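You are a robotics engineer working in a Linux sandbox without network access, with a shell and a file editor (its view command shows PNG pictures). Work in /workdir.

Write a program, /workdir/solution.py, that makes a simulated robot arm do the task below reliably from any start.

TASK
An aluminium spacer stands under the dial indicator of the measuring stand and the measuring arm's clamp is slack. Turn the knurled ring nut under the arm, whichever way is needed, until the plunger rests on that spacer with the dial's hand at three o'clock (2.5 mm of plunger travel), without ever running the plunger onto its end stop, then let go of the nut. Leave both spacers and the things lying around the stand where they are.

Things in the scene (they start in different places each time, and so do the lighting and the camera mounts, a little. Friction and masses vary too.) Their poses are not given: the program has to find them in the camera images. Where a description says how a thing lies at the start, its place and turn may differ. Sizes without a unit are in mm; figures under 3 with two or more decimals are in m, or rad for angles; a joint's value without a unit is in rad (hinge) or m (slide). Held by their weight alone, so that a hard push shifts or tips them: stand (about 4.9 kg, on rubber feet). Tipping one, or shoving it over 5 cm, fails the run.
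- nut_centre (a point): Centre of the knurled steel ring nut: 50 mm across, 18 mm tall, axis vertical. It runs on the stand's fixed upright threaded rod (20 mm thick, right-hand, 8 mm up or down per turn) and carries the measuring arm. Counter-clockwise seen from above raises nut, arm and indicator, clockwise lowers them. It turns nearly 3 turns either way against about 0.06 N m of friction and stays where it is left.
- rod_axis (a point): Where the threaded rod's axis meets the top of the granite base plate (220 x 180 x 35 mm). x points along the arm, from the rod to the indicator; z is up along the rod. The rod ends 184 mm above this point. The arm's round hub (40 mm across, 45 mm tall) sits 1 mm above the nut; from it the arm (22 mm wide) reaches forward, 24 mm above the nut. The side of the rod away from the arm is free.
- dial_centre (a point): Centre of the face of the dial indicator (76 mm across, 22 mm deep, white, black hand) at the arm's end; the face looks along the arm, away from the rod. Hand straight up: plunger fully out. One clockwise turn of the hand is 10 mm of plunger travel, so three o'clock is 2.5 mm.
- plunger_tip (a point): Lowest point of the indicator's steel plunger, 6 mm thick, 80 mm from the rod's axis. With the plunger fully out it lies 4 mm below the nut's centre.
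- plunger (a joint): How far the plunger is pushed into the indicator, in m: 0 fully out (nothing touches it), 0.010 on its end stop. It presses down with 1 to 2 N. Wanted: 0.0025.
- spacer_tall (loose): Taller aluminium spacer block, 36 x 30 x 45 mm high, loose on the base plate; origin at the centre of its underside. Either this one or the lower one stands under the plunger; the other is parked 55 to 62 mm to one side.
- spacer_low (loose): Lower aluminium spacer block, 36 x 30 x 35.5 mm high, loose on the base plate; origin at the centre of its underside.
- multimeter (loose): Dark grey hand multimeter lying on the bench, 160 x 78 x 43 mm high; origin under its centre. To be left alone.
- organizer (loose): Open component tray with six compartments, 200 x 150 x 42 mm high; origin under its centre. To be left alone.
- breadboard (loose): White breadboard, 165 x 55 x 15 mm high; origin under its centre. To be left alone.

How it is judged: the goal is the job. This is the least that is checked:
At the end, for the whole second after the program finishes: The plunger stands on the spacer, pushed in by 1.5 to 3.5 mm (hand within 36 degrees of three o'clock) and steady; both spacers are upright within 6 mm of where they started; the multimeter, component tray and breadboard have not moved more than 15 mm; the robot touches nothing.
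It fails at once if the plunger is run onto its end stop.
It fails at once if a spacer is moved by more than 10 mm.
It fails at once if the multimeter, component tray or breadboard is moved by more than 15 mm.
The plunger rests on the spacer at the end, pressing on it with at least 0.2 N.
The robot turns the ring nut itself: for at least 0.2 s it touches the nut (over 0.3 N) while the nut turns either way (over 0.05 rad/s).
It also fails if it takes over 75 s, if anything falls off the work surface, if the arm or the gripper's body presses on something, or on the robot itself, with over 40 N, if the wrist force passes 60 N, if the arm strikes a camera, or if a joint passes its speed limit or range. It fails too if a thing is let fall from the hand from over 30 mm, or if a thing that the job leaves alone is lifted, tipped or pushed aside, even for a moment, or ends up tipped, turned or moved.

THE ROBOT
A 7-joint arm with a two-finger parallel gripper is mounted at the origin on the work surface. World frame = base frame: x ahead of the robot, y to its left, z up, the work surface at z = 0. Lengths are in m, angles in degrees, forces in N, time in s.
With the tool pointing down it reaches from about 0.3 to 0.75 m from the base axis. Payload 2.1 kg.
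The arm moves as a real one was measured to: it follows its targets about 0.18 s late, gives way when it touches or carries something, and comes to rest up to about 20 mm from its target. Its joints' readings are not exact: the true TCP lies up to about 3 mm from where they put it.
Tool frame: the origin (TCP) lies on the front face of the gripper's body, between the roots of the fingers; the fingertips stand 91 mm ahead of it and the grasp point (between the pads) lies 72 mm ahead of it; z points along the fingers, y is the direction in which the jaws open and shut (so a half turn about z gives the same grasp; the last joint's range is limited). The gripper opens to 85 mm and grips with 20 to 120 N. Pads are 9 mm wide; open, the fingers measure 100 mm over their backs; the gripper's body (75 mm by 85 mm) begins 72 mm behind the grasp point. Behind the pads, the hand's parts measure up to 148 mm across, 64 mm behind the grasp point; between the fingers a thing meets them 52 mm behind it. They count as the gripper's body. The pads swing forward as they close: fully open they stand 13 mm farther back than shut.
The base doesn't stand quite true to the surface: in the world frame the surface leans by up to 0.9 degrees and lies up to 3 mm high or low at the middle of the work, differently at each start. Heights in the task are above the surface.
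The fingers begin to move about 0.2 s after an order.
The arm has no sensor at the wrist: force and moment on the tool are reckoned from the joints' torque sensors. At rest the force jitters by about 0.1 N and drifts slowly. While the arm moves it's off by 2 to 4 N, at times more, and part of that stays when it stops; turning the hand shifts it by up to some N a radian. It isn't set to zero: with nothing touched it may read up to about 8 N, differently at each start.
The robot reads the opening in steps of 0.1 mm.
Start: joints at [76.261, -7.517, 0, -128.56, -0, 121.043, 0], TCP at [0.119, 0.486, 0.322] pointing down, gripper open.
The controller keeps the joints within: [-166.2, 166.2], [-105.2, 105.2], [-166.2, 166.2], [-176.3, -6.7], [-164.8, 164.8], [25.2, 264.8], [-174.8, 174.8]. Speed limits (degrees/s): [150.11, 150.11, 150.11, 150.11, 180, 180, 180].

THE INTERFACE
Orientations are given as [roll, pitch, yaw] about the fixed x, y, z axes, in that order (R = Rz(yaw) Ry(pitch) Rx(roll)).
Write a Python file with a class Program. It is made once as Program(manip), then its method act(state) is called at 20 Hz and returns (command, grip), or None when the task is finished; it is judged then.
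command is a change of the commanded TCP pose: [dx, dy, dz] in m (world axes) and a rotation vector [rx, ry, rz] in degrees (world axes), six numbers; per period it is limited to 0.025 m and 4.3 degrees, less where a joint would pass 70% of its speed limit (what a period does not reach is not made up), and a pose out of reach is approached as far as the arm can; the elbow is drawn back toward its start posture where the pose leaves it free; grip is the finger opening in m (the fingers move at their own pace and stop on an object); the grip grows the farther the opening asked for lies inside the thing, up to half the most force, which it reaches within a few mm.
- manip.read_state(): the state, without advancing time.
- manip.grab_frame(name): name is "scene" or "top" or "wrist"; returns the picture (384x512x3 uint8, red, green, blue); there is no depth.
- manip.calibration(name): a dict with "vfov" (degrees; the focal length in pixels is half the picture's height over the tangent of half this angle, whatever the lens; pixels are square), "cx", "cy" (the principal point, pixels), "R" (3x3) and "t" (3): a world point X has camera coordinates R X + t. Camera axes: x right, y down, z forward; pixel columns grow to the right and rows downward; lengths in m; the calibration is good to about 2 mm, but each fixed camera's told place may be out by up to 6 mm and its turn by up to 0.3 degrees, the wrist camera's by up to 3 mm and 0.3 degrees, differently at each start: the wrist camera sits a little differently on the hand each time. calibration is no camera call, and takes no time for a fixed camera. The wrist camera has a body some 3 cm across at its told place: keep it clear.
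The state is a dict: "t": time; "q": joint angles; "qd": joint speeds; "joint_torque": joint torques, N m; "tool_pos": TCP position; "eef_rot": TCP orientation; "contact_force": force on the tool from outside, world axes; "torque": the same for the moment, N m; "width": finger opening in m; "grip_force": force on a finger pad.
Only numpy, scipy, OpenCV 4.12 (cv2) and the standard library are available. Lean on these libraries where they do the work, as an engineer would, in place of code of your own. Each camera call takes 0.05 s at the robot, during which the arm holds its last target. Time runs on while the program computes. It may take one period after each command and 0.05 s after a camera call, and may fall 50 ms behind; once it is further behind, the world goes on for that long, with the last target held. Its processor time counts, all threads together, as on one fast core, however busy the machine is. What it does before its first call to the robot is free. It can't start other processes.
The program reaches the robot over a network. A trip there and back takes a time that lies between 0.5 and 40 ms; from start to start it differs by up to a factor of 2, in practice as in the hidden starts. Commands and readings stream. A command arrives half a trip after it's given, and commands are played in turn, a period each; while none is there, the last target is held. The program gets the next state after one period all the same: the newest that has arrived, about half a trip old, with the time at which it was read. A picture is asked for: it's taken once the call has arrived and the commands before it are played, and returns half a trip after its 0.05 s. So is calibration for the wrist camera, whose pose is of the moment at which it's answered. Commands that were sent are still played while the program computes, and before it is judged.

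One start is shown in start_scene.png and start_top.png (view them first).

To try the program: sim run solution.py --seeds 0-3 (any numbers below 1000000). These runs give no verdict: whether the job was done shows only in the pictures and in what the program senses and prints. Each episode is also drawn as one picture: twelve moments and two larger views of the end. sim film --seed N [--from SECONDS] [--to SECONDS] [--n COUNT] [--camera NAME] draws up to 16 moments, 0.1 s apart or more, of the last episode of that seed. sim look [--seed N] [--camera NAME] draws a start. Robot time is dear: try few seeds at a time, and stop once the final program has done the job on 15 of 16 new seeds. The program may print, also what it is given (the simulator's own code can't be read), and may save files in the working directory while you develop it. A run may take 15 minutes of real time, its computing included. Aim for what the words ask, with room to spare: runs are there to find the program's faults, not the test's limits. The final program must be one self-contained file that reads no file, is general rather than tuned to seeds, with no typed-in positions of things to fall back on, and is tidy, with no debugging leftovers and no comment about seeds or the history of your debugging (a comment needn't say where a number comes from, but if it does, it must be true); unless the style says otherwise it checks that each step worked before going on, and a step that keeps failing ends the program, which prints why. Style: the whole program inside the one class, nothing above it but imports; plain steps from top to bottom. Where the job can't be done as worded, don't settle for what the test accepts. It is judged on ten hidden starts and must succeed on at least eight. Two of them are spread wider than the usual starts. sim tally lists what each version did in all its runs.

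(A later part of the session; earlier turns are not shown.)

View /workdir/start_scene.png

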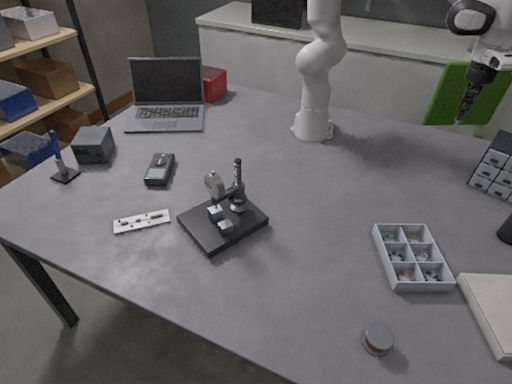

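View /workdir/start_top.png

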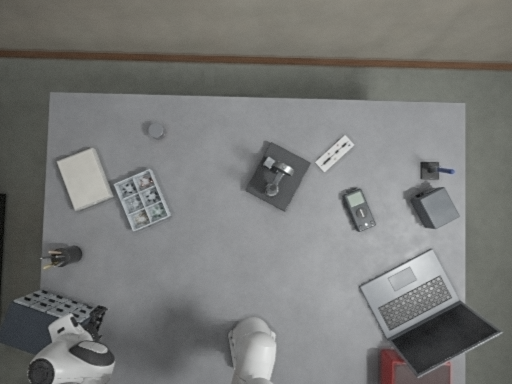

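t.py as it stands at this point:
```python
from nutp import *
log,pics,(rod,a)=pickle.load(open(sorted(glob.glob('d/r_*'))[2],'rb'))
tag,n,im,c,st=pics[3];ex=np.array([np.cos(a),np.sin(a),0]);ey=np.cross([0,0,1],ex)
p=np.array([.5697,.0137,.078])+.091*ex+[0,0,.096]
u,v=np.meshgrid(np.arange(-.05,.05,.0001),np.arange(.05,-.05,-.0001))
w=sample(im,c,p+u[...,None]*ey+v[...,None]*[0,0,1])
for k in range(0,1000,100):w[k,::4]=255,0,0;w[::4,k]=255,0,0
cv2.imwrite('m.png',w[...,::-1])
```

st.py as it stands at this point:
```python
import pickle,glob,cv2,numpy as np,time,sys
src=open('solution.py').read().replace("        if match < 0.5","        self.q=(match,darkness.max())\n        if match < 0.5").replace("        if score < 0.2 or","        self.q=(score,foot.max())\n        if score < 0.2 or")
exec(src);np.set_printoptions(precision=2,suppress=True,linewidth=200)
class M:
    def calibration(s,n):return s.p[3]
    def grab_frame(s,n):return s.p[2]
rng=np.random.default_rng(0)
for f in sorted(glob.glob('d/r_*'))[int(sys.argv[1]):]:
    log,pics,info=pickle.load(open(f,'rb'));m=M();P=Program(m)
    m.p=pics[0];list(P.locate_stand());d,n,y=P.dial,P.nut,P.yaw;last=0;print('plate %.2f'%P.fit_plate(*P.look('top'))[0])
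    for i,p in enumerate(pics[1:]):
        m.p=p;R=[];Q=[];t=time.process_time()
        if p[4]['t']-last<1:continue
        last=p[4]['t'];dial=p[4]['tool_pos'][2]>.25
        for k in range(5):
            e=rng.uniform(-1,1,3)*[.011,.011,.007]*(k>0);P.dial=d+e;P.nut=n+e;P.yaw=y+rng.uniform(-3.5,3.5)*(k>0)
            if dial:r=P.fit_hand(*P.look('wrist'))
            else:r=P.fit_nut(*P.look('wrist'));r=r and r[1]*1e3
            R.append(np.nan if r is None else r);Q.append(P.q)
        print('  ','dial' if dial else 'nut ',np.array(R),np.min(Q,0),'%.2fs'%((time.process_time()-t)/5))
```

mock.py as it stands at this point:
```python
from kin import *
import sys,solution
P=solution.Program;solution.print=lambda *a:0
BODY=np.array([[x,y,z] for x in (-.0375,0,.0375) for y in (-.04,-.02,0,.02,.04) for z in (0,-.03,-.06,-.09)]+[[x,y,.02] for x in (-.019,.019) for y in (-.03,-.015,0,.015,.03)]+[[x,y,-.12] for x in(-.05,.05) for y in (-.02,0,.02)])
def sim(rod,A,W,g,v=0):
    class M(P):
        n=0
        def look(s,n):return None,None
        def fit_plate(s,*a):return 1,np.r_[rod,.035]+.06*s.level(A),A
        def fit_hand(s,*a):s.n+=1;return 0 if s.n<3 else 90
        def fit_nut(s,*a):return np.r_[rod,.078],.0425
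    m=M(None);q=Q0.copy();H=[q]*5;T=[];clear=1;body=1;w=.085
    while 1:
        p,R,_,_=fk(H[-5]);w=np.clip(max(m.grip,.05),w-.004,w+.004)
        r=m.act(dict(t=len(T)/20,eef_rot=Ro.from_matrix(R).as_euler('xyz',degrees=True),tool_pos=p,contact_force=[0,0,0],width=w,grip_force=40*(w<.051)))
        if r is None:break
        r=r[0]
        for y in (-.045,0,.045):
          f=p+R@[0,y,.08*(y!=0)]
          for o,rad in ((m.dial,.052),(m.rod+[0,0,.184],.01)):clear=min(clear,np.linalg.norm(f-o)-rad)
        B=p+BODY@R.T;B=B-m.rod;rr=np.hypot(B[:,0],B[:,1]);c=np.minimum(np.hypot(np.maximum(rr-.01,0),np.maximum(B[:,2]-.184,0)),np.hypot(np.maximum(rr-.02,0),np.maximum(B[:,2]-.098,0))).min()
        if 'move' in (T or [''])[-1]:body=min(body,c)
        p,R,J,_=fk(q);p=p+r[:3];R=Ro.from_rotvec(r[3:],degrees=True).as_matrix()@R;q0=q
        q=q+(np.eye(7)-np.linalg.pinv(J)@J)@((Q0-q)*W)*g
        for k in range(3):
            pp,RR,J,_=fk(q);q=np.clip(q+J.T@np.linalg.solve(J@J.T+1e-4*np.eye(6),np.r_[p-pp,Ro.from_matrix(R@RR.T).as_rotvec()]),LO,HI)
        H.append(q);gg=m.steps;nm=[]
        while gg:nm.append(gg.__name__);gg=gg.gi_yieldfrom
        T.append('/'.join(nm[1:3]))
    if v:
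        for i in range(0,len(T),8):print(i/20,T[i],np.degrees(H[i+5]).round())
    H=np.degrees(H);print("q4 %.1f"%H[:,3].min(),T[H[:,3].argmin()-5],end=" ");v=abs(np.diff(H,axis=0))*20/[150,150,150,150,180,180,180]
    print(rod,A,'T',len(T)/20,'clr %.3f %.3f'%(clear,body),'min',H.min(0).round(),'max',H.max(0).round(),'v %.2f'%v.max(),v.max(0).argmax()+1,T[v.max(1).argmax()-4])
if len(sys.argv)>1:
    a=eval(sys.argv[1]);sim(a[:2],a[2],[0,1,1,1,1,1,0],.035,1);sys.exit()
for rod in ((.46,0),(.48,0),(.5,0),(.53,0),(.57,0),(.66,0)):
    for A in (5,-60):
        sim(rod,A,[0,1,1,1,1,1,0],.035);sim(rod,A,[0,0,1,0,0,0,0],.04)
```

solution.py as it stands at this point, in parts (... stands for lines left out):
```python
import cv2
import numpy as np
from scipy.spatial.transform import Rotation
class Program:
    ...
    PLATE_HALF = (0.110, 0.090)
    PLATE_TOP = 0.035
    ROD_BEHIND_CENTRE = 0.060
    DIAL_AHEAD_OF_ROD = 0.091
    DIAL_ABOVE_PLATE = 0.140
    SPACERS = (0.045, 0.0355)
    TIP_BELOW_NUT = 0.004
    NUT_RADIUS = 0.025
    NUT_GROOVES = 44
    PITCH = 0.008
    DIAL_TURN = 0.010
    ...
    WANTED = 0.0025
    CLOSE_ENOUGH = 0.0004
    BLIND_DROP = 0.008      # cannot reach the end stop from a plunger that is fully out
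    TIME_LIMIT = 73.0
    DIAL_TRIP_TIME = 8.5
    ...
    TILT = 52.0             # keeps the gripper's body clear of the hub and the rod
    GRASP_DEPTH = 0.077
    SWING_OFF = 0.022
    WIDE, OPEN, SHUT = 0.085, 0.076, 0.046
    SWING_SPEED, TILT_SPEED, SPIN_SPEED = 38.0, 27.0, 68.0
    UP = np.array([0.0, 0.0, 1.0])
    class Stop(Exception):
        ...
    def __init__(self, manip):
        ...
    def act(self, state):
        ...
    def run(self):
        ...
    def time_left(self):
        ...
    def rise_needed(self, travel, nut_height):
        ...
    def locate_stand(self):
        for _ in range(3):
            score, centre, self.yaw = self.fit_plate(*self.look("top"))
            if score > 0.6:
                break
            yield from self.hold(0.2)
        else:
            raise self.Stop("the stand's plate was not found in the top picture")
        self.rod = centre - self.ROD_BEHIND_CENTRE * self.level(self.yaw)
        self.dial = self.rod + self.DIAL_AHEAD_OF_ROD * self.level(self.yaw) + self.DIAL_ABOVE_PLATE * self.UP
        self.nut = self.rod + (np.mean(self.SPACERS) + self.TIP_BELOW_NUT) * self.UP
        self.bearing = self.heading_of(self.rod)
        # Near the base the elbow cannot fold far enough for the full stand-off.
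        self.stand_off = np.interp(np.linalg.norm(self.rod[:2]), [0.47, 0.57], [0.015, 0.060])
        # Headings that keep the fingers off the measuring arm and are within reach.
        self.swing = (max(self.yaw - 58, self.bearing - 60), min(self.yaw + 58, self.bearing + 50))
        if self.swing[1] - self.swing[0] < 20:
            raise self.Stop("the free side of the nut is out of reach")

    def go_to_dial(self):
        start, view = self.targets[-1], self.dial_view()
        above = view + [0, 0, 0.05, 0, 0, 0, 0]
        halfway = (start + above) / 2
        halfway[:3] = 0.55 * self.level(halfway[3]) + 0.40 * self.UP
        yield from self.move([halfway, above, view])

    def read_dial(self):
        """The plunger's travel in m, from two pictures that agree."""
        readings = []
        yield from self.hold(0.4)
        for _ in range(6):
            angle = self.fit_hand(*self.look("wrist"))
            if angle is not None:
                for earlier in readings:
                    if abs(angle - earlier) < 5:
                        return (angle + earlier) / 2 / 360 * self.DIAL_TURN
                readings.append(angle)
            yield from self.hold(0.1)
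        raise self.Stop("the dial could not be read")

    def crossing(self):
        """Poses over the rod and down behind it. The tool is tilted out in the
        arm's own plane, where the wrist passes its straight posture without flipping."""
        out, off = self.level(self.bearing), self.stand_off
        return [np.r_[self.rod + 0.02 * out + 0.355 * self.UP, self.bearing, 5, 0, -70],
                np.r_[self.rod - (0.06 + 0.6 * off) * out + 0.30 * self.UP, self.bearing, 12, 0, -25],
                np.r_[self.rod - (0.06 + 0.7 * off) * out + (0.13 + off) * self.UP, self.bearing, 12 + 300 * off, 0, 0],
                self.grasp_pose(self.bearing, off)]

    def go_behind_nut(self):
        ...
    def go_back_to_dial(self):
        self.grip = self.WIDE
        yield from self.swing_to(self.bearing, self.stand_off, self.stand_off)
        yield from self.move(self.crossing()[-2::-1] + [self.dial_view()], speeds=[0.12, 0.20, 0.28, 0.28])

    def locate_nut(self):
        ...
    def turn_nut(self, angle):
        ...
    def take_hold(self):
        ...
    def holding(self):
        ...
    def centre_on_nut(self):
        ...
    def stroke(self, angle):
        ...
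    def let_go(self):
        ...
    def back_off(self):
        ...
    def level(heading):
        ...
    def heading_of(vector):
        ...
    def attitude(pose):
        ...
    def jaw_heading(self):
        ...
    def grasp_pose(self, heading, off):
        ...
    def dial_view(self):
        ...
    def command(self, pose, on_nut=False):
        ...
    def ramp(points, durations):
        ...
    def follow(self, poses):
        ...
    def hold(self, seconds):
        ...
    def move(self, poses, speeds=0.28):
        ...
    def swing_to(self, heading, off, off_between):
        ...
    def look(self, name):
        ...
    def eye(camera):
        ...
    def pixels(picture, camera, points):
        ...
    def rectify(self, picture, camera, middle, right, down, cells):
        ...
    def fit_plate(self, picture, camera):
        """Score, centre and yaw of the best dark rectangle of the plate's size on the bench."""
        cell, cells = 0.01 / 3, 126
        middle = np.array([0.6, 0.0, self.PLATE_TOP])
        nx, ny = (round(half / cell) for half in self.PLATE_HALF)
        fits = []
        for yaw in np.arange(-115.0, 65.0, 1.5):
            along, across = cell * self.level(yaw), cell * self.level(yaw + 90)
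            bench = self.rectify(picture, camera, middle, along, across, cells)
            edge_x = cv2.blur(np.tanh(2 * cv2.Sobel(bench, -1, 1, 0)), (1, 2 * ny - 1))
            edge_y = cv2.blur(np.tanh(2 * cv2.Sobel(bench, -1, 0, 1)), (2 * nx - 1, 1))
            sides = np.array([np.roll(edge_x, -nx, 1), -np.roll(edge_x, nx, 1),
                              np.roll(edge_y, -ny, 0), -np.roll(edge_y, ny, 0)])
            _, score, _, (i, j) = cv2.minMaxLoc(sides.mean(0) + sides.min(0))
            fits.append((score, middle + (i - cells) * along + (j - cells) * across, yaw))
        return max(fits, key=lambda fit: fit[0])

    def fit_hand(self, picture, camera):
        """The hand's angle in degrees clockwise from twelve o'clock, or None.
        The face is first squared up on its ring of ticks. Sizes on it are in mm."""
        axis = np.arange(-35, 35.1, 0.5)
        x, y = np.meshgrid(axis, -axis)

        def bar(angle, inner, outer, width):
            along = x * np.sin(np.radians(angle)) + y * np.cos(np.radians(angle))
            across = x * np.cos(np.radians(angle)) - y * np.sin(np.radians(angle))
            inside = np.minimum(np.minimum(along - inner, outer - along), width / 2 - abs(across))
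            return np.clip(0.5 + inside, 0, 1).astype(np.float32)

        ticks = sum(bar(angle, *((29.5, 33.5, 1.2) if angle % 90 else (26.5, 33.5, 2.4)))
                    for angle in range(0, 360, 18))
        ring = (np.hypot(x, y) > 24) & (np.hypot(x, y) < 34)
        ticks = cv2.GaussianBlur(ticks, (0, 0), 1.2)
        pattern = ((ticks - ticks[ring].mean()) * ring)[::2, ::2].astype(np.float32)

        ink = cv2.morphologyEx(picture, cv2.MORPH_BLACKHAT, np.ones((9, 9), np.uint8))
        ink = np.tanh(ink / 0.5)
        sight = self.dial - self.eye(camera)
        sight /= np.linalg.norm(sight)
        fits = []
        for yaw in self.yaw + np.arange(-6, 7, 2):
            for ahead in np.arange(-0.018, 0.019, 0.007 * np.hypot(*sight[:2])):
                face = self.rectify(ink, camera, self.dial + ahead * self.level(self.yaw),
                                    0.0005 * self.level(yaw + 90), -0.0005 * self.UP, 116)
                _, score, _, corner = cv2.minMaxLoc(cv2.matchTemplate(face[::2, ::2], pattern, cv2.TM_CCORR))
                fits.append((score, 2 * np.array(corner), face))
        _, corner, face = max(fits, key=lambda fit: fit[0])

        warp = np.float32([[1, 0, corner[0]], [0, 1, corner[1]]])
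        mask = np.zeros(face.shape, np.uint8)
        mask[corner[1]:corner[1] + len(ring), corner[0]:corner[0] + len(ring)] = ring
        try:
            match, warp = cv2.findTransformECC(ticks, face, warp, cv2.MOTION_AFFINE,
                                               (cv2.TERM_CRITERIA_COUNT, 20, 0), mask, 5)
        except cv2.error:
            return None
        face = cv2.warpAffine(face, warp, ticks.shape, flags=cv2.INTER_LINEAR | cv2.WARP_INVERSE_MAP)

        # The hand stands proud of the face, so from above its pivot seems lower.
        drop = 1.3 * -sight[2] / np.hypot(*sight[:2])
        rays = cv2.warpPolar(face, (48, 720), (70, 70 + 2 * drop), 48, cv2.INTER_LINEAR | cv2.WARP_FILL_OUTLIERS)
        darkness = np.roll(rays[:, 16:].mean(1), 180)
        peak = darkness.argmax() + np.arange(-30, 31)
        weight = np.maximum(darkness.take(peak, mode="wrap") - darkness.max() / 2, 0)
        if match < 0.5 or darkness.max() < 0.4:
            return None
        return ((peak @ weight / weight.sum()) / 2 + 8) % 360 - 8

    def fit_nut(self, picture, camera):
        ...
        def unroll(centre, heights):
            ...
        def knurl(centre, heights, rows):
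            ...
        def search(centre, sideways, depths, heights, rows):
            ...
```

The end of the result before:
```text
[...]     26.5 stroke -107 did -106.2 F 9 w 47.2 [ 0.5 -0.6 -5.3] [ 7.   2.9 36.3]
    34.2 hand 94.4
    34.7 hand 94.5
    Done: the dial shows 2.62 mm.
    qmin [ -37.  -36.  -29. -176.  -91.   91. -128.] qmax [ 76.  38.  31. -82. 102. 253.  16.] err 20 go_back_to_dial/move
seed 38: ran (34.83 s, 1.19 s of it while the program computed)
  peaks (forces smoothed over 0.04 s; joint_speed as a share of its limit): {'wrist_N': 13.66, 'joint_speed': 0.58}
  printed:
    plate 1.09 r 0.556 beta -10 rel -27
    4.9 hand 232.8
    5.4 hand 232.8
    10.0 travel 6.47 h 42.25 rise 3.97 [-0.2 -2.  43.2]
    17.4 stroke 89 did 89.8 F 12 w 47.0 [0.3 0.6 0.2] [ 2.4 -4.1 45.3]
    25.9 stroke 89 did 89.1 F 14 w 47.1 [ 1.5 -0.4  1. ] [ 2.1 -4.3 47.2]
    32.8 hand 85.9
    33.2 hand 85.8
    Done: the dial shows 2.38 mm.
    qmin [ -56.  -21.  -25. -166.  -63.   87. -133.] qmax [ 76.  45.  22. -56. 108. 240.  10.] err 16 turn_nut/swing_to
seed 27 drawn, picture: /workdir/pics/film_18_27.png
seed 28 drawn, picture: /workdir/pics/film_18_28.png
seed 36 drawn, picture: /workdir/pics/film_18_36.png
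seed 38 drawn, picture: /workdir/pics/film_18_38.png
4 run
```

```bash
cd /workdir; cat > t.py <<'E'
import pickle,glob,cv2,numpy as np
from solution import Program
class M:
    def calibration(s,n):return s.p[3]
    def grab_frame(s,n):return s.p[2]
F=sorted(glob.glob('d/r_*'));out=[]
for k in range(-4,0):
    log,pics,(rod,a)=pickle.load(open(F[k],'rb'));print(k,np.hypot(*rod[:2]));P=Program(None);y=np.degrees(a)
    w=P.rectify(pics[0][2],pics[0][3],rod+.06*P.level(y),P.level(y)*.0008,-P.level(y+90)*.0008,191)[:384,:384]
    cv2.rectangle(w,(191-137,191-112),(191+137,191+112),(255,0,0));w=np.pad(w,((0,1),(0,0),(0,0)))
    out.append(np.hstack([w,pics[1][2],pics[3][2]])[...,::-1])
    if np.hypot(*rod[:2])<.46:
        for l in log:
            if l[1]['q'][3]<-174.5:print(l[0],round(l[1]['t'],2),l[1]['q'].round(1),l[1]['contact_force'].round(1))
cv2.imwrite('m.png',np.vstack(out))
E
python3 t.py
```

View /workdir/m.png

```text
-4 0.555797539507556
-3 0.4480162652477215
go_behind_nut/move 8.19 [  14.9   -8.8   -3.8 -174.6    7.3  193.8   -4.5] [-3.3  0.4 -0.8]
go_behind_nut/move 8.24 [  16.2   -7.8   -5.4 -175.2    6.2  196.7   -3.7] [-3.2  0.3 -0.8]
go_behind_nut/move 8.29 [  17.1   -6.6   -6.7 -175.7    4.9  199.8   -2.8] [-2.9  0.4 -0.9]
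go_behind_nut/move 8.34 [  17.8   -5.4   -7.8 -176.1    3.6  202.8   -1.9] [-2.7 -0.  -0.5]
go_behind_nut/move 8.39 [  18.2   -3.9   -8.6 -176.2    2.4  205.8   -1.1] [-1.9 -0.1 -1.3]
go_behind_nut/move 8.44 [  18.3   -2.3   -9.1 -176.2    1.4  208.8   -0.4] [-1.4  0.1 -0.7]
go_behind_nut/move 8.49 [ 1.840e+01 -6.000e-01 -9.500e+00 -1.762e+02  6.000e-01  2.120e+02
  2.000e-01] [-1.8  0.6 -1.3]
go_behind_nut/move 8.54 [ 1.860e+01  1.300e+00 -9.900e+00 -1.762e+02 -1.000e-01  2.153e+02
  8.000e-01] [-2.8  0.3 -1.6]
go_behind_nut/move 8.59 [  19.     3.3  -10.4 -176.2   -0.7  218.6    1.3] [-2.1  1.2 -2. ]
go_behind_nut/move 8.64 [  19.2    5.4  -10.7 -176.2   -1.1  222.     1.8] [-2.6  1.6 -0.3]
go_behind_nut/move 8.69 [  19.4    7.6  -10.9 -176.2   -1.4  225.5    2.2] [-3.   2.1  0.1]
go_behind_nut/move 8.74 [  19.4    9.8  -10.9 -176.2   -1.6  229.     2.6] [-2.7  1.6 -0.2]
go_behind_nut/move 8.79 [  19.5   12.   -10.9 -176.2   -1.7  232.5    2.9] [-2.7  1.1  0.3]
go_behind_nut/move 8.84 [  19.6   14.2  -10.9 -176.2   -1.8  235.8    3.3] [-2.   0.7  0.5]
go_behind_nut/move 8.89 [  19.6   16.4  -10.9 -176.2   -1.8  239.     3.5] [-1.8  0.4 -0.1]
go_behind_nut/move 8.94 [  19.6   18.4  -10.9 -176.2   -1.8  241.9    3.8] [-1.6  0.9 -0.4]
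go_behind_nut/move 8.99 [  19.6   20.3  -10.9 -176.2   -1.8  244.5    4. ] [-1.4  1.9 -1.4]
go_behind_nut/move 9.04 [  19.7   22.   -10.9 -176.2   -1.8  246.7    4.2] [-1.6  1.6 -1.1]
go_behind_nut/move 9.09 [  19.7   23.4  -10.9 -176.1   -1.8  248.5    4.4] [-2.1  1.9 -1.6]
go_behind_nut/move 9.14 [  19.7   24.6  -10.8 -175.9   -1.8  249.9    4.6] [-2.1  1.8 -0.6]
go_behind_nut/move 9.19 [  19.7   25.4  -10.8 -175.7   -1.8  250.8    4.7] [-2.1  1.9 -0.8]
locate_nut/hold 9.24 [  19.7   26.1  -10.8 -175.5   -1.8  251.4    4.8] [-1.9  1.8 -0.5]
locate_nut/hold 9.29 [  19.7   26.5  -10.7 -175.2   -1.8  251.7    4.9] [-1.7  1.6 -0.5]
locate_nut/hold 9.34 [  19.7   26.6  -10.7 -175.    -1.8  251.8    4.9] [-2.2  1.3 -1. ]
locate_nut/hold 9.39 [  19.7   26.7  -10.7 -174.7   -1.8  251.9    4.9] [-2.3  1.  -1.3]
locate_nut/hold 9.44 [  19.7   26.7  -10.7 -174.5   -1.8  251.9    4.9] [-2.1  1.  -1.2]
-2 0.5531363746489559
-1 0.5821291861139893
```

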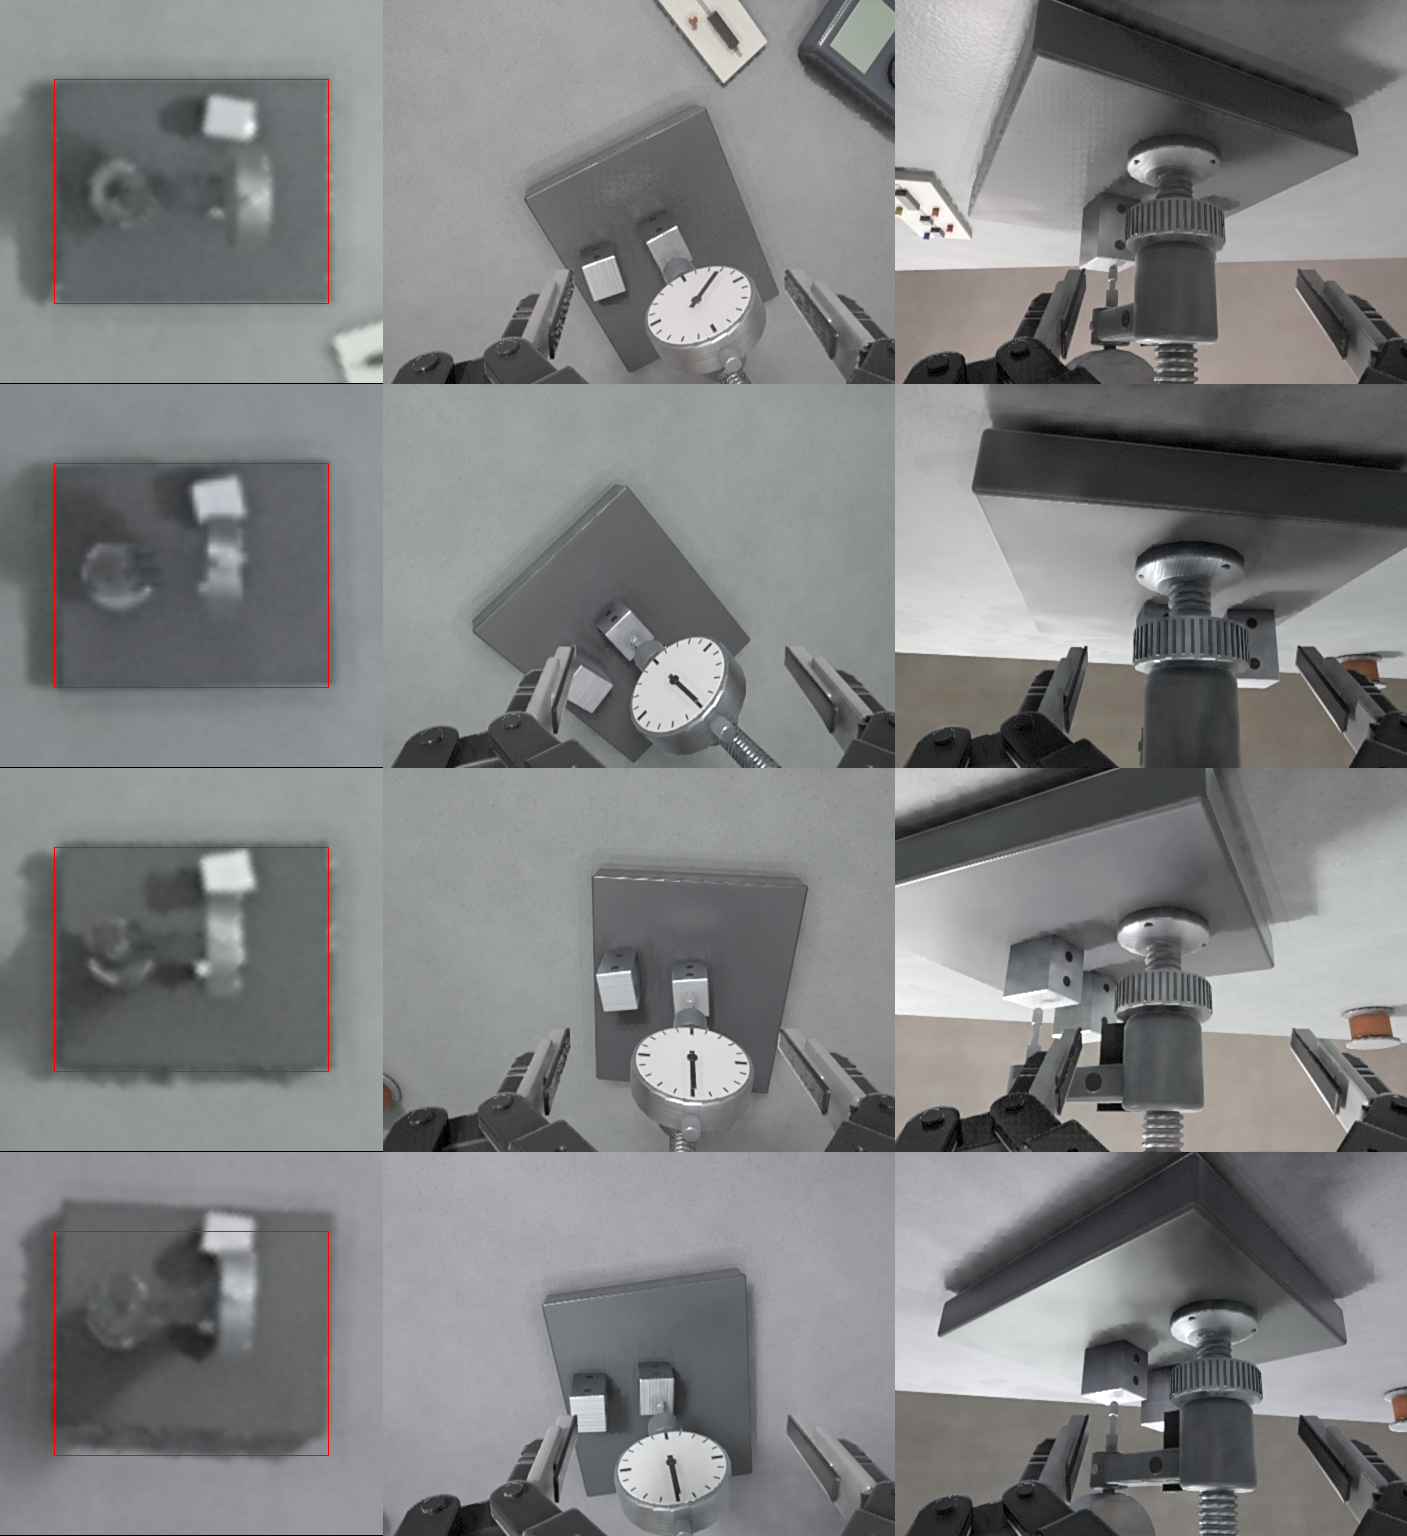

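```bash
cd /workdir; for s in $(seq 40 91); do sim look --seed $s --camera top >/dev/null; done; export OMP_NUM_THREADS=1 OPENBLAS_NUM_THREADS=1; cat > pl.py <<'E'
import pickle,glob,cv2,numpy as np,sys
from solution import Program
P=Program(None);c0=pickle.load(open(glob.glob('d/s_*')[0],'rb'))['top'][1]
D=[(pickle.load(open(f,'rb'))[1]) for f in sorted(glob.glob('d/r_*'))[4:]];D=[(p[0][2],p[0][3]) for p in D]
D+=[(cv2.imread(f'pics/look_{i}.png')[...,::-1].copy(),c0) for i in range(8,100)]
def fit(im,camera,k,gain,orth):
    picture=np.log(cv2.cvtColor(im,cv2.COLOR_RGB2GRAY).astype(np.float32)+8)
    cell,cells=.01/3,126;middle=np.array([.6,0,.035]);nx,ny=33,27;fits=[]
    for yaw in np.arange(-115,65,1.5):
        al,ac=cell*P.level(yaw),cell*P.level(yaw+90);b=P.rectify(picture,camera,middle,al,ac,cells)
        gx=np.tanh(gain*cv2.Sobel(b,-1,1,0));gy=np.tanh(gain*cv2.Sobel(b,-1,0,1))
        f=lambda g,o,sz:cv2.blur(np.maximum(g,-k*g)-orth*abs(o),sz)
        S=np.array([np.roll(f(gx,gy,(1,53)),-nx,1),np.roll(f(-gx,gy,(1,53)),nx,1),np.roll(f(gy,gx,(65,1)),-ny,0),np.roll(f(-gy,gx,(65,1)),ny,0)])
        r=S.mean(0)+S.min(0);_,s,_,(i,j)=cv2.minMaxLoc(r);fits.append((s,middle+(i-cells)*al+(j-cells)*ac,yaw))
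        r[max(j-3,0):j+4,max(i-3,0):i+4]=0;_,s,_,(i,j)=cv2.minMaxLoc(r);fits.append((s,middle+(i-cells)*al+(j-cells)*ac,yaw))
    b=max(fits,key=lambda f:f[0]);d=lambda f:np.linalg.norm(f[1]-b[1])
    return b,max(f[0] for f in fits if d(f)>.012 or abs(f[2]-b[2])>7),max(f[0] for f in fits if d(f)>.06 or abs(f[2]-b[2])>30)
a=eval(sys.argv[1]);R=[fit(*d,*a) for d in D];m=np.array([[r[0][0],r[0][0]-r[1],r[0][0]-r[2]] for r in R])
print(a,'score',np.sort(m[:,0])[:5].round(2),'near',np.sort(m[:,1])[:6].round(2),'far',np.sort(m[:,2])[:5].round(2),'farmax %.2f'%max(r[2] for r in R))
out=[]
for i in np.argsort(m[:,1])[:16]:
    s,p,y=R[i][0];w=P.rectify(D[i][0],D[i][1],p,P.level(y)*.0014,-P.level(y+90)*.0014,100);cv2.rectangle(w,(21,36),(179,164),(255,0,0));out.append(w[...,::-1])
cv2.imwrite('pl_%s.png'%sys.argv[2],np.vstack([np.hstack(out[:8]),np.hstack(out[8:])]))
E
python3 pl.py -1,2,0 0 & python3 pl.py .8,2,.5 1 & python3 pl.py .8,4,.5 2 & python3 pl.py .6,3,.8 3; wait; python3 -c "
import cv2,numpy as np
cv2.imwrite('m.png',np.vstack([np.pad(cv2.imread(f'pl_{i}.png'),((0,8),(0,0),(0,0))) for i in range(4)]))"
```

View /workdir/m.png

```text
(0.8, 4, 0.5) score [1.15 1.17 1.19 1.19 1.21] near [0.06 0.16 0.16 0.17 0.17 0.17] far [0.06 0.18 0.28 0.3  0.33] farmax 1.28
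(-1, 2, 0) score [0.72 0.77 0.86 0.99 1.01] near [0.04 0.04 0.06 0.13 0.16 0.21] far [0.04 0.04 0.1  0.21 0.24] farmax 1.20
(0.6, 3, 0.8) score [0.78 0.82 0.83 0.83 0.88] near [0.12 0.12 0.13 0.15 0.16 0.16] far [0.15 0.27 0.33 0.33 0.34] farmax 0.93
(0.8, 2, 0.5) score [0.95 0.95 0.95 1.   1.01] near [0.08 0.09 0.09 0.12 0.12 0.17] far [0.12 0.17 0.28 0.33 0.36] farmax 1.13
```

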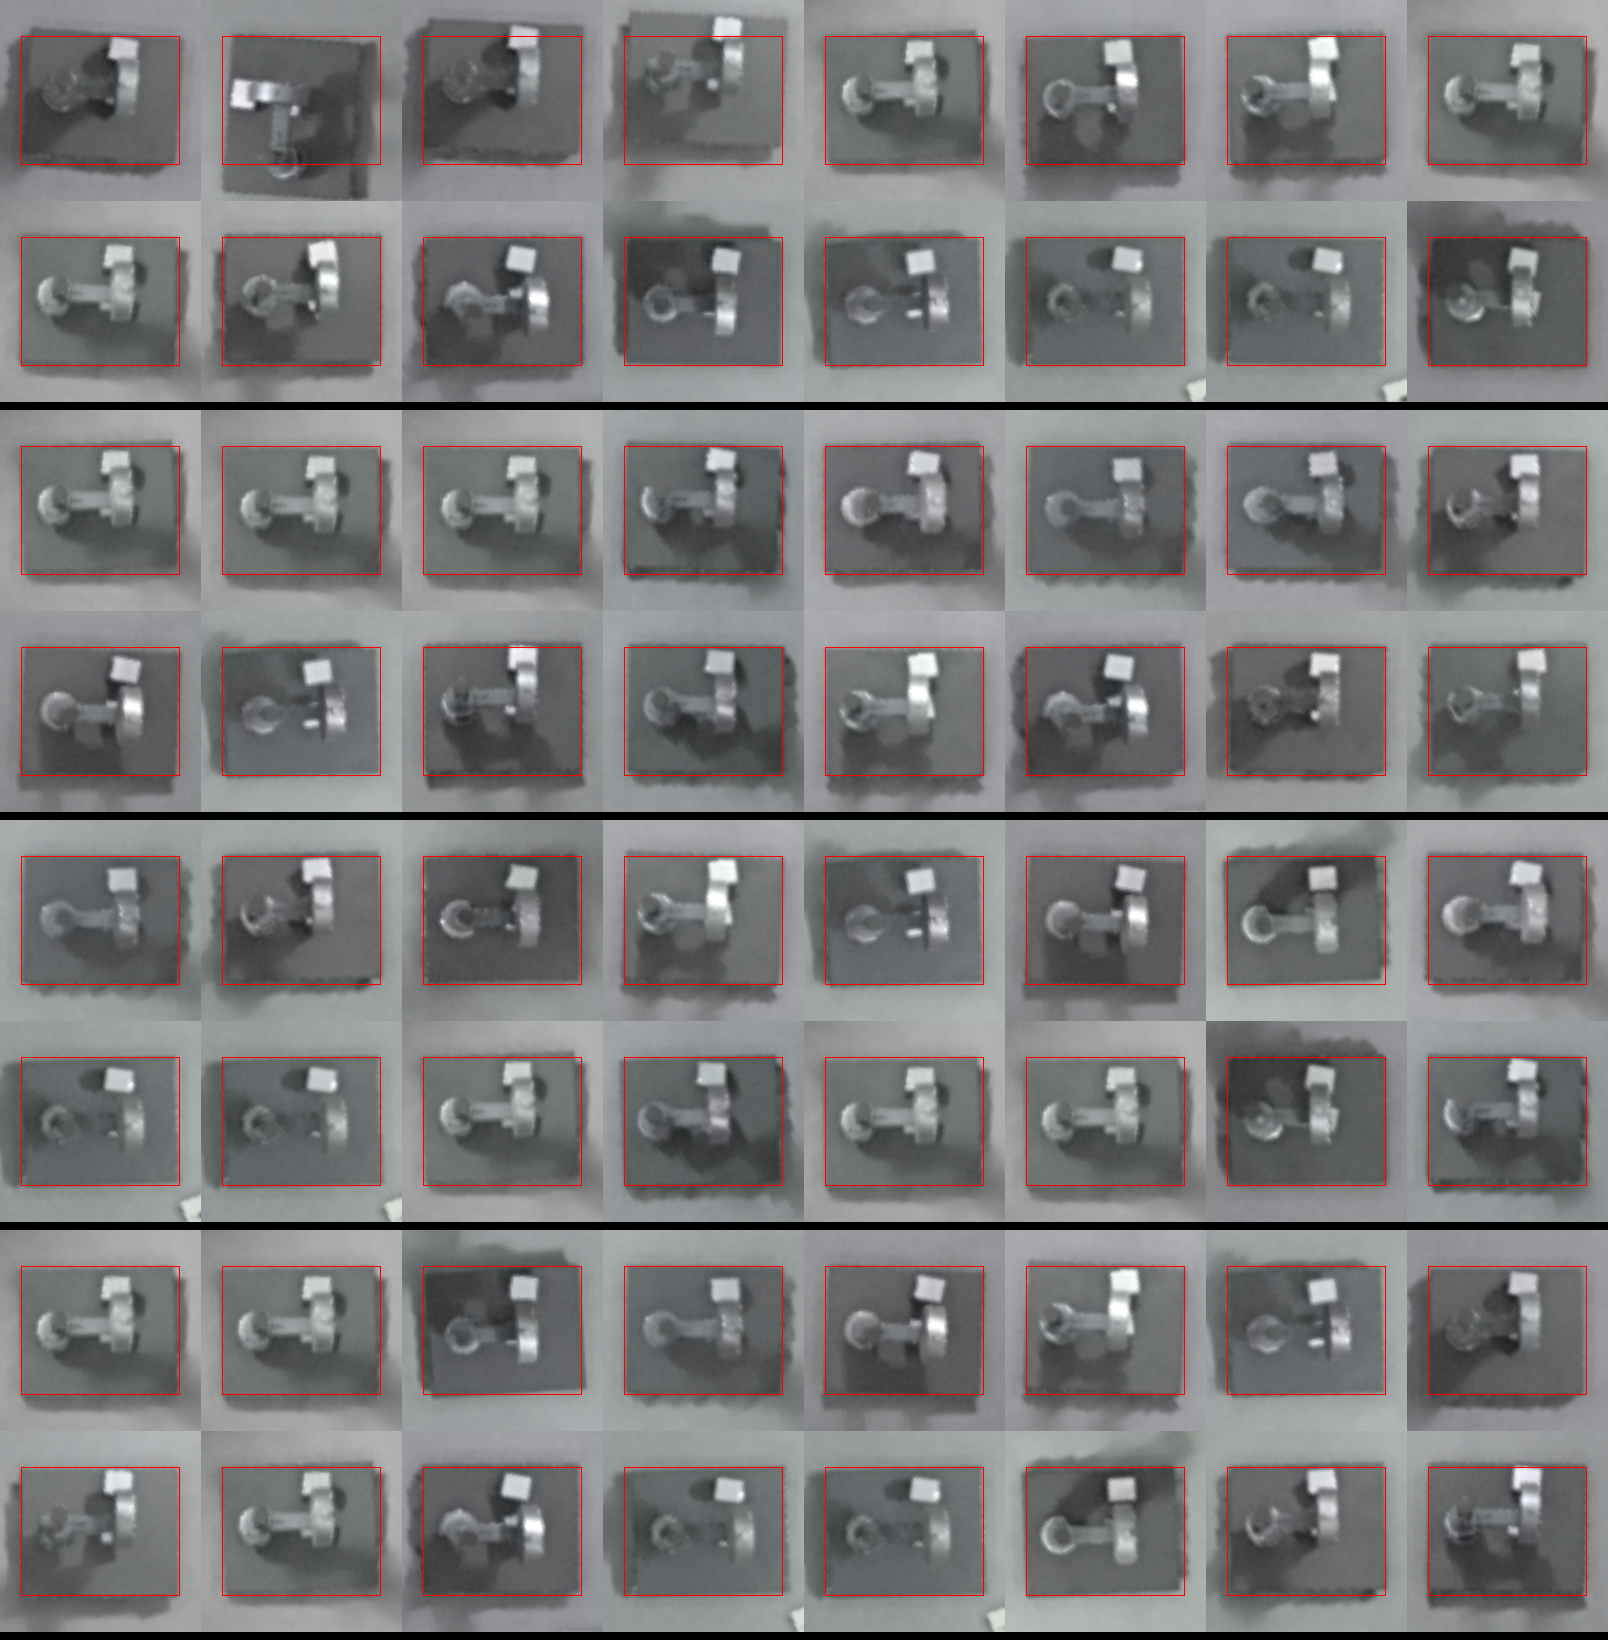

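```bash
cd /workdir; python3 - <<'E'
s=open('solution.py').read()
def rep(a,b):
    global s
    assert a in s,a
    s=s.replace(a,b)
a=s.index("            edge_x = ");b=s.index("            _, score, _, (i, j)")
s=s[:a]+'''            dx, dy = np.tanh(3 * cv2.Sobel(bench, -1, 1, 0)), np.tanh(3 * cv2.Sobel(bench, -1, 0, 1))
            sides = np.array([np.roll(edge(way * dx, dy, (1, 2 * ny - 1)), -way * nx, 1) for way in (1, -1)]
                             + [np.roll(edge(way * dy, dx, (2 * nx - 1, 1)), -way * ny, 0) for way in (1, -1)])
'''+s[b:]
rep('''on the bench."""
        cell,''','''on the bench."""
        def edge(outward, lengthwise, size):
            # A shadow beside the plate can be the darker one, so reversed edges count too.
            return cv2.blur(np.maximum(outward, -0.6 * outward) - 0.8 * abs(lengthwise), size)

        cell,''')
rep("score, centre, self.yaw = self.fit_plate","score, centre, yaw = self.fit_plate")
rep("if score > 0.6:","if score > 0.5:")
a=s.index("        self.rod = centre -");b=s.index("    def go_to_dial")
s=s[:a]+'''        ahead = self.DIAL_AHEAD_OF_ROD - self.ROD_BEHIND_CENTRE
        self.place_stand(centre + ahead * self.level(yaw) + self.DIAL_ABOVE_PLATE * self.UP, yaw)

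    def place_stand(self, dial, yaw):
        """Takes the dial's centre and facing as known, and plans the work on the nut from them."""
        self.dial, self.yaw = dial, yaw
        self.rod = np.r_[(dial - self.DIAL_AHEAD_OF_ROD * self.level(yaw))[:2], self.PLATE_TOP]
        self.nut = self.rod + (np.mean(self.SPACERS) + self.TIP_BELOW_NUT) * self.UP
        self.bearing, distance = self.heading_of(self.rod), np.linalg.norm(self.rod[:2])

        # Near the base the elbow cannot fold far enough: stand off less and work from one side.
        side = 1 if yaw > self.bearing + 10 else -1
        self.stand_off = np.interp(distance, [0.47, 0.57], [0.015, 0.060])
        self.entry = self.bearing + side * np.interp(distance, [0.42, 0.46, 0.52], [40, 26, 0])
        self.descent_tilt = np.interp(distance, [0.42, 0.47, 0.57], [6, 15, 30])
        low, high = sorted(self.bearing + side * np.array([60, -50 if distance > 0.455 else 20]))

        # The headings that are within reach and keep the fingers off the measuring arm.
        self.swing = (max(low, yaw - 58), min(high, yaw + 58))
        if self.swing[1] - self.swing[0] < 20:
            raise self.Stop("the free side of the nut is out of reach")

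'''+s[b:]
a=s.index("    def read_dial");b=s.index("    def crossing")
s=s[:a]+'''    def read_dial(self):
        """The plunger's travel in m, from two pictures that agree. Also refines the stand's place."""
        angles = []
        yield from self.hold(0.4)
        for _ in range(6):
            found = self.fit_dial(*self.look("wrist"))
            if found is not None:
                angle, centre, yaw = found
                self.place_stand(centre, yaw)
                if any(abs(angle - earlier) < 5 for earlier in angles):
                    return angle / 360 * self.DIAL_TURN
                angles.append(angle)
            yield from self.hold(0.1)
        raise self.Stop("the dial could not be read")

'''+s[b:]
rep('''self.UP, self.bearing, 12, 0, -25],
                np.r_[self.rod - (0.06 + 0.7 * off) * out + (0.13 + off) * self.UP, self.bearing, 12 + 300 * off, 0, 0],
                self.grasp_pose(self.bearing, off)]''','''self.UP, self.bearing, 0.5 * tilt, 0, -25],
                np.r_[self.rod - (0.06 + 0.7 * off) * out + (0.13 + off) * self.UP, self.bearing, tilt, 0, 0],
                self.grasp_pose(self.entry, off)]''')
rep("out, off = self.level(self.bearing), self.stand_off","out, off, tilt = self.level(self.bearing), self.stand_off, self.descent_tilt")
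rep("self.swing_to(self.bearing,","self.swing_to(self.entry,")
rep("def fit_hand","def fit_dial")
rep('''"""The hand's angle in degrees clockwise from twelve o'clock, or None.
        The face''','''"""The hand's angle in degrees clockwise from twelve o'clock, the face's centre and its
        yaw, or None. The face''')
rep('''squared up on its ring of ticks. Sizes on it are in mm."""''','''squared up on its ring of ticks. Sizes on it are in mm."""''')
rep("""        sight = self.dial - self.eye(camera)
        sight /= np.linalg.norm(sight)
        fits = []
        for yaw in self.yaw + np.arange(-6, 7, 2):
""","""        eye = self.eye(camera)
        sight = (self.dial - eye) / np.linalg.norm(self.dial - eye)
        cells, fits = 124, []
        for yaw in self.yaw + np.arange(-6, 7, 2):
            right, down = 0.0005 * self.level(yaw + 90), -0.0005 * self.UP
""")
rep("""                face = self.rectify(ink, camera, self.dial + ahead * self.level(self.yaw),
                                    0.0005 * self.level(yaw + 90), -0.0005 * self.UP, 116)""","""                middle = self.dial + ahead * self.level(self.yaw)
                face = self.rectify(ink, camera, middle, right, down, cells)""")
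rep("""                fits.append((score, 2 * np.array(corner), face))
        _, corner, face = max""","""                corner = 2 * np.array(corner)
                centre = middle + (corner + half - cells) @ np.array([right, down])
                fits.append((score, corner, face, centre, yaw))
        _, corner, face, centre, yaw = max""")
rep("""        axis = np.arange(-35, 35.1, 0.5)
""","""        half = 70
        axis = np.arange(-half, half + 1) / 2
""")
rep("(70, 70 + 2 * drop), 48, cv2.INTER_LINEAR | cv2.WARP_FILL_OUTLIERS)","(half, half + 2 * drop), 48, cv2.INTER_LINEAR)")
rep("        return ((peak @ weight / weight.sum()) / 2 + 8) % 360 - 8\n","        angle = (peak @ weight / weight.sum() / 2 + 8) % 360 - 8\n        return angle, eye + (centre - eye) / warp[0, 0], yaw\n")
open('solution.py','w').write(s)
m=open('mock.py').read()
m=m.replace("def fit_hand(s,*a):s.n+=1;return 0 if s.n<3 else 90","def fit_dial(s,*a):s.n+=1;return (0 if s.n<3 else 90),s.dial,s.yaw").replace("(.46,0),(.48,0),(.5,0),(.53,0),(.57,0),(.66,0)","(.42,0),(.44,0),(.457,0),(.48,0),(.51,0),(.66,0)").replace("(5,-60)","(15,0,-60)")
open('mock.py','w').write(m)
w=open('wrap.txt').read().replace("fit_hand","fit_dial").replace("round(r,1))","(round(r[0],1),float(r[2])))").replace("s.tag=''\n","s.tag='';s.rod=s.yaw=0\n",1)
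open('wrap.txt','w').write(w)
E
export OMP_NUM_THREADS=1 OPENBLAS_NUM_THREADS=1; python3 mock.py | sed 's/min.*max//' > mock.out &
cat > st.py <<'E'
import pickle,glob,cv2,numpy as np,time,sys
from solution import Program
np.set_printoptions(precision=1,suppress=True,linewidth=200)
class M:
    def calibration(s,n):return s.p[3]
    def grab_frame(s,n):return s.p[2]
rng=np.random.default_rng(0)
for f in sorted(glob.glob('d/r_*'))[int(sys.argv[1]):]:
    log,pics,info=pickle.load(open(f,'rb'));m=M();P=Program(m)
    if len(pics)<5:continue
    m.p=pics[0];t=time.process_time();list(P.locate_stand());t=time.process_time()-t;d,y,r0=P.dial,P.yaw,P.rod
    m.p=pics[3];nut,h=P.fit_nut(*P.look('wrist'));B=np.array([P.level(y),P.level(y+90)]);print('top %.2fs'%t,B@(r0-nut)*1e3,y,end=' | ')
    for k in range(3):
        m.p=pics[1];P.place_stand(d+rng.uniform(-1,1,3)*[.012,.012,.005]*(k>0),y+rng.uniform(-3,3)*(k>0));t=time.process_time()
        a,c,yy=P.fit_dial(*P.look('wrist'));P.place_stand(c,yy);print('%.1f'%a,B@(P.rod-nut)*1e3,'%.1f z%.0f'%(yy,(c-nut)[2]*1e3),end=' | ')
    print('%.2fs'%(time.process_time()-t))
E
python3 st.py 4; wait; cat mock.out
```

```text
top 0.42s [ 5.4 -3.8] -35.5 | -1.1 [-2.3 -3.6] -37.5 z94 | -1.1 [-2.  -2.4] -38.1 z95 | -1.2 [-2.4 -5.1] -36.5 z94 | 0.61s
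top 0.38s [  0.7 -10.9] -25.0 | -1.4 [-0.9 -3.9] -25.0 z99 | -1.4 [-1.1 -3.5] -25.5 z98 | -1.3 [-0.9 -2.1] -26.1 z98 | 0.55s
top 0.38s [-4.5 -5.3] -34.0 | -1.2 [-0.2 -4.2] -34.0 z94 | -1.1 [-0.4 -2.8] -34.7 z93 | -1.1 [-0.3 -2.2] -35.1 z93 | 0.63s
top 0.37s [ 3.  -2.8] -23.5 | -1.4 [-3.7 -3.8] -23.5 z93 | -1.3 [-3.6 -2.3] -24.5 z94 | -1.4 [-3.9 -5.2] -22.8 z93 | 0.63s
top 0.36s [-1.3 14.1] 6.5 | -1.3 [-1.2  2.7] 6.5 z94 | -1.3 [-0.8  3.4] 6.4 z95 | -1.3 [-0.4  3.8] 5.8 z95 | 0.45s
top 0.35s [ 4.2 -6.7] -32.5 | 201.0 [ 3.3 -5.7] -32.5 z98 | 200.9 [ 4.4 -3.4] -33.8 z99 | 200.9 [ 4.4 -3.2] -33.9 z100 | 0.45s
top 0.33s [-2.4 -5.6] 3.5 | 279.6 [-1.  -3.4] 1.5 z95 | 279.7 [-0.6 -2.3] 1.3 z96 | 280.2 [-0.8 -2.5] 1.2 z95 | 0.70s
top 0.33s [-1.7 -4.5] -56.5 | -1.4 [ 1.  -3.4] -56.5 z96 | -1.3 [ 1.3 -1.7] -57.7 z96 | -1.3 [ 1.3 -1.6] -57.8 z96 | 0.41s
top 0.33s [-0.6  4.4] -38.5 | 232.8 [-0.2 -1. ] -38.5 z102 | 232.7 [-1.2  1.3] -40.0 z100 | 232.6 [-1.2  1.2] -39.9 z100 | 0.49s
top 0.34s [-7.  -4.4] 0.5 | -1.0 [-2.7 -4.4] 0.5 z96 | -1.0 [-2.7 -5.2] 0.6 z96 | -1.0 [-2.7 -3.7] -0.1 z96 | 0.46s
top 0.32s [-9.2 -3.8] -56.5 | -1.2 [ 2.4 -0.5] -58.5 z98 | -1.3 [ 2.5 -1.3] -58.1 z98 | -1.4 [ 2.3 -1.2] -58.2 z98 | 0.45s
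top 0.35s [ 9.6 -3. ] -41.5 | -1.1 [ 3.5 -6.6] -43.5 z98 | -1.1 [ 2.7 -8.2] -42.3 z97 | -1.2 [ 1.8 -9.2] -41.6 z96 | 0.45s
q4 -176.3 go_behind_nut/move (0.42, 0) 15 T 51.15 clr 0.050 0.015  [ 78.  20.  17. -93.  42. 227.   0.] v 1.39 3 go_back_to_dial/move
q4 -176.3 go_behind_nut/move (0.42, 0) 15 T 34.05 clr 0.050 0.016  [ 76.  20.   3. -93. 103. 249.   0.] v 1.58 7 turn_nut/stroke
q4 -176.3 go_behind_nut/move (0.42, 0) 0 T 52.35 clr 0.050 0.015  [ 76.  20. 112. -91.  13. 228. 112.] v 1.60 3 go_back_to_dial/move
q4 -176.3 go_behind_nut/move (0.42, 0) 0 T 35.25 clr 0.050 0.015  [ 76.  20. 107. -91.  14. 247. 175.] v 1.58 2 turn_nut/swing_to
q4 -176.3 go_behind_nut/move (0.42, 0) -60 T 52.2 clr 0.044 0.016  [  76.   -2.  111. -113.   16.  226.  113.] v 1.61 3 go_back_to_dial/move
q4 -176.3 go_behind_nut/move (0.42, 0) -60 T 35.45 clr 0.044 0.016  [  76.   -2.  108. -113.   20.  246.  175.] v 1.93 5 turn_nut/stroke
q4 -176.1 go_behind_nut/move (0.44, 0) 15 T 50.95 clr 0.050 0.023  [ 83.  24.  19. -88.  48. 227.   0.] v 1.98 3 go_back_to_dial/move
q4 -176.2 go_behind_nut/move (0.44, 0) 15 T 32.1 clr 0.050 0.023  [ 79.  24.   2. -88. 103. 249.   0.] v 1.62 7 turn_nut/stroke
q4 -176.0 go_behind_nut/move (0.44, 0) 0 T 50.75 clr 0.050 0.023  [ 76.  24. 111. -85.  17. 228. 110.] v 2.24 3 go_back_to_dial/move
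q4 -176.0 go_behind_nut/move (0.44, 0) 0 T 35.05 clr 0.050 0.023  [ 76.  24. 111. -85.  18. 246. 175.] v 1.14 5 turn_nut/stroke
q4 -175.9 go_behind_nut/move (0.44, 0) -60 T 50.35 clr 0.044 0.023  [  76.    2.  111. -113.   19.  226.  111.] v 2.25 3 go_back_to_dial/move
q4 -175.7 go_behind_nut/move (0.44, 0) -60 T 35.1 clr 0.044 0.023  [  76.    2.  113. -113.   22.  245.  175.] v 1.93 5 turn_nut/stroke
q4 -174.2 go_behind_nut/move (0.457, 0) 15 T 15.25 clr 0.049 0.024  [160.  27.   0. -83.  55. 265.   0.] v 1.14 3 go_behind_nut/move
q4 -174.3 go_behind_nut/move (0.457, 0) 15 T 15.25 clr 0.049 0.024  [166.  27.   2. -83.  30. 265.   0.] v 4.70 1 turn_nut/stroke
q4 -174.3 turn_nut/swing_to (0.457, 0) 0 T 37.85 clr 0.049 0.024  [ 76.  28. 139. -80.  33. 265.  86.] v 2.60 1 go_back_to_dial/move
q4 -174.1 turn_nut/swing_to (0.457, 0) 0 T 11.05 clr 0.049 0.024  [ 76.  27. 115. -80.  17. 265.  77.] v 1.15 3 go_behind_nut/move
q4 -174.3 turn_nut/swing_to (0.457, 0) -60 T 43.9 clr 0.044 0.024  [  76.    5.  118. -112.   17.  252.  103.] v 2.72 1 go_back_to_dial/move
q4 -174.2 turn_nut/swing_to (0.457, 0) -60 T 48.2 clr 0.034 0.019  [ 76.   5. 116. -70.  21. 265. 175.] v 2.39 2 turn_nut/stroke
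q4 -171.2 go_behind_nut/move (0.48, 0) 15 T 38.25 clr 0.050 0.027  [ 76.  34.  24. -75.  62. 249.  34.] v 2.39 3 go_back_to_dial/move
q4 -171.3 go_behind_nut/move (0.48, 0) 15 T 38.25 clr 0.050 0.027  [ 76.  36.  15. -75.  62. 252.  33.] v 2.16 3 go_back_to_dial/move
q4 -171.1 go_behind_nut/move (0.48, 0) 0 T 37.95 clr 0.049 0.027  [ 76.  33.  62. -72.  86. 249.  17.] v 3.62 1 go_back_to_dial/move
q4 -171.0 go_behind_nut/move (0.48, 0) 0 T 37.95 clr 0.049 0.027  [ 76.  34.  57. -72.  83. 250.  10.] v 2.86 3 go_back_to_dial/move
q4 -171.1 go_back_to_dial/move (0.48, 0) -60 T 44.2 clr 0.044 0.027  [  76.   37.   53. -107.  105.  247.   18.] v 3.40 1 go_back_to_dial/move
q4 -170.8 go_behind_nut/move (0.48, 0) -60 T 44.2 clr 0.044 0.027  [  76.   37.   49. -107.  100.  248.   10.] v 3.15 3 go_back_to_dial/move
q4 -170.3 go_behind_nut/move (0.51, 0) 15 T 38.35 clr 0.050 0.038  [ 76.  39.  21. -63.  64. 244.  18.] v 0.48 5 turn_nut/stroke
q4 -170.3 go_behind_nut/move (0.51, 0) 15 T 38.35 clr 0.050 0.038  [ 76.  39.  12. -63.  64. 243.  17.] v 0.55 3 go_behind_nut/move
q4 -170.3 go_behind_nut/move (0.51, 0) 0 T 37.9 clr 0.050 0.038  [ 76.  37.  25. -65.  89. 244.  13.] v 1.43 3 go_back_to_dial/move
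q4 -170.3 go_behind_nut/move (0.51, 0) 0 T 37.9 clr 0.050 0.038  [ 76.  37.  14. -65.  86. 243.   7.] v 0.59 3 go_back_to_dial/move
q4 -170.3 go_behind_nut/move (0.51, 0) -60 T 44.55 clr 0.043 0.038  [  76.   40.   22. -100.  106.  242.   14.] v 1.45 3 go_back_to_dial/move
q4 -170.3 go_behind_nut/move (0.51, 0) -60 T 44.55 clr 0.043 0.038  [  76.   39.   17. -101.  102.  243.    7.] v 0.76 3 go_back_to_dial/move
q4 -149.3 go_behind_nut/move (0.66, 0) 15 T 37.7 clr 0.054 0.064  [ 76.  52.  16. -47.  79. 234.  48.] v 0.81 3 go_back_to_dial/move
q4 -149.3 go_behind_nut/move (0.66, 0) 15 T 37.7 clr 0.054 0.064  [ 76.  52.   9. -47.  76. 232.  47.] v 0.57 5 turn_nut/swing_to
q4 -149.3 go_behind_nut/move (0.66, 0) 0 T 37.65 clr 0.054 0.064  [ 76.  51.  16. -41. 101. 230.  33.] v 0.74 3 go_behind_nut/move
q4 -149.3 go_behind_nut/move (0.66, 0) 0 T 37.65 clr 0.054 0.064  [ 76.  51.   8. -41. 102. 228.  33.] v 0.64 5 turn_nut/stroke
q4 -149.3 go_behind_nut/move (0.66, 0) -60 T 44.75 clr 0.045 0.064  [ 76.  57.  11. -59. 113. 243.   2.] v 0.92 5 turn_nut/stroke
q4 -149.3 go_behind_nut/move (0.66, 0) -60 T 44.75 clr 0.045 0.064  [ 76.  57.  11. -59. 113. 239.   1.] v 0.70 3 go_behind_nut/move
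```

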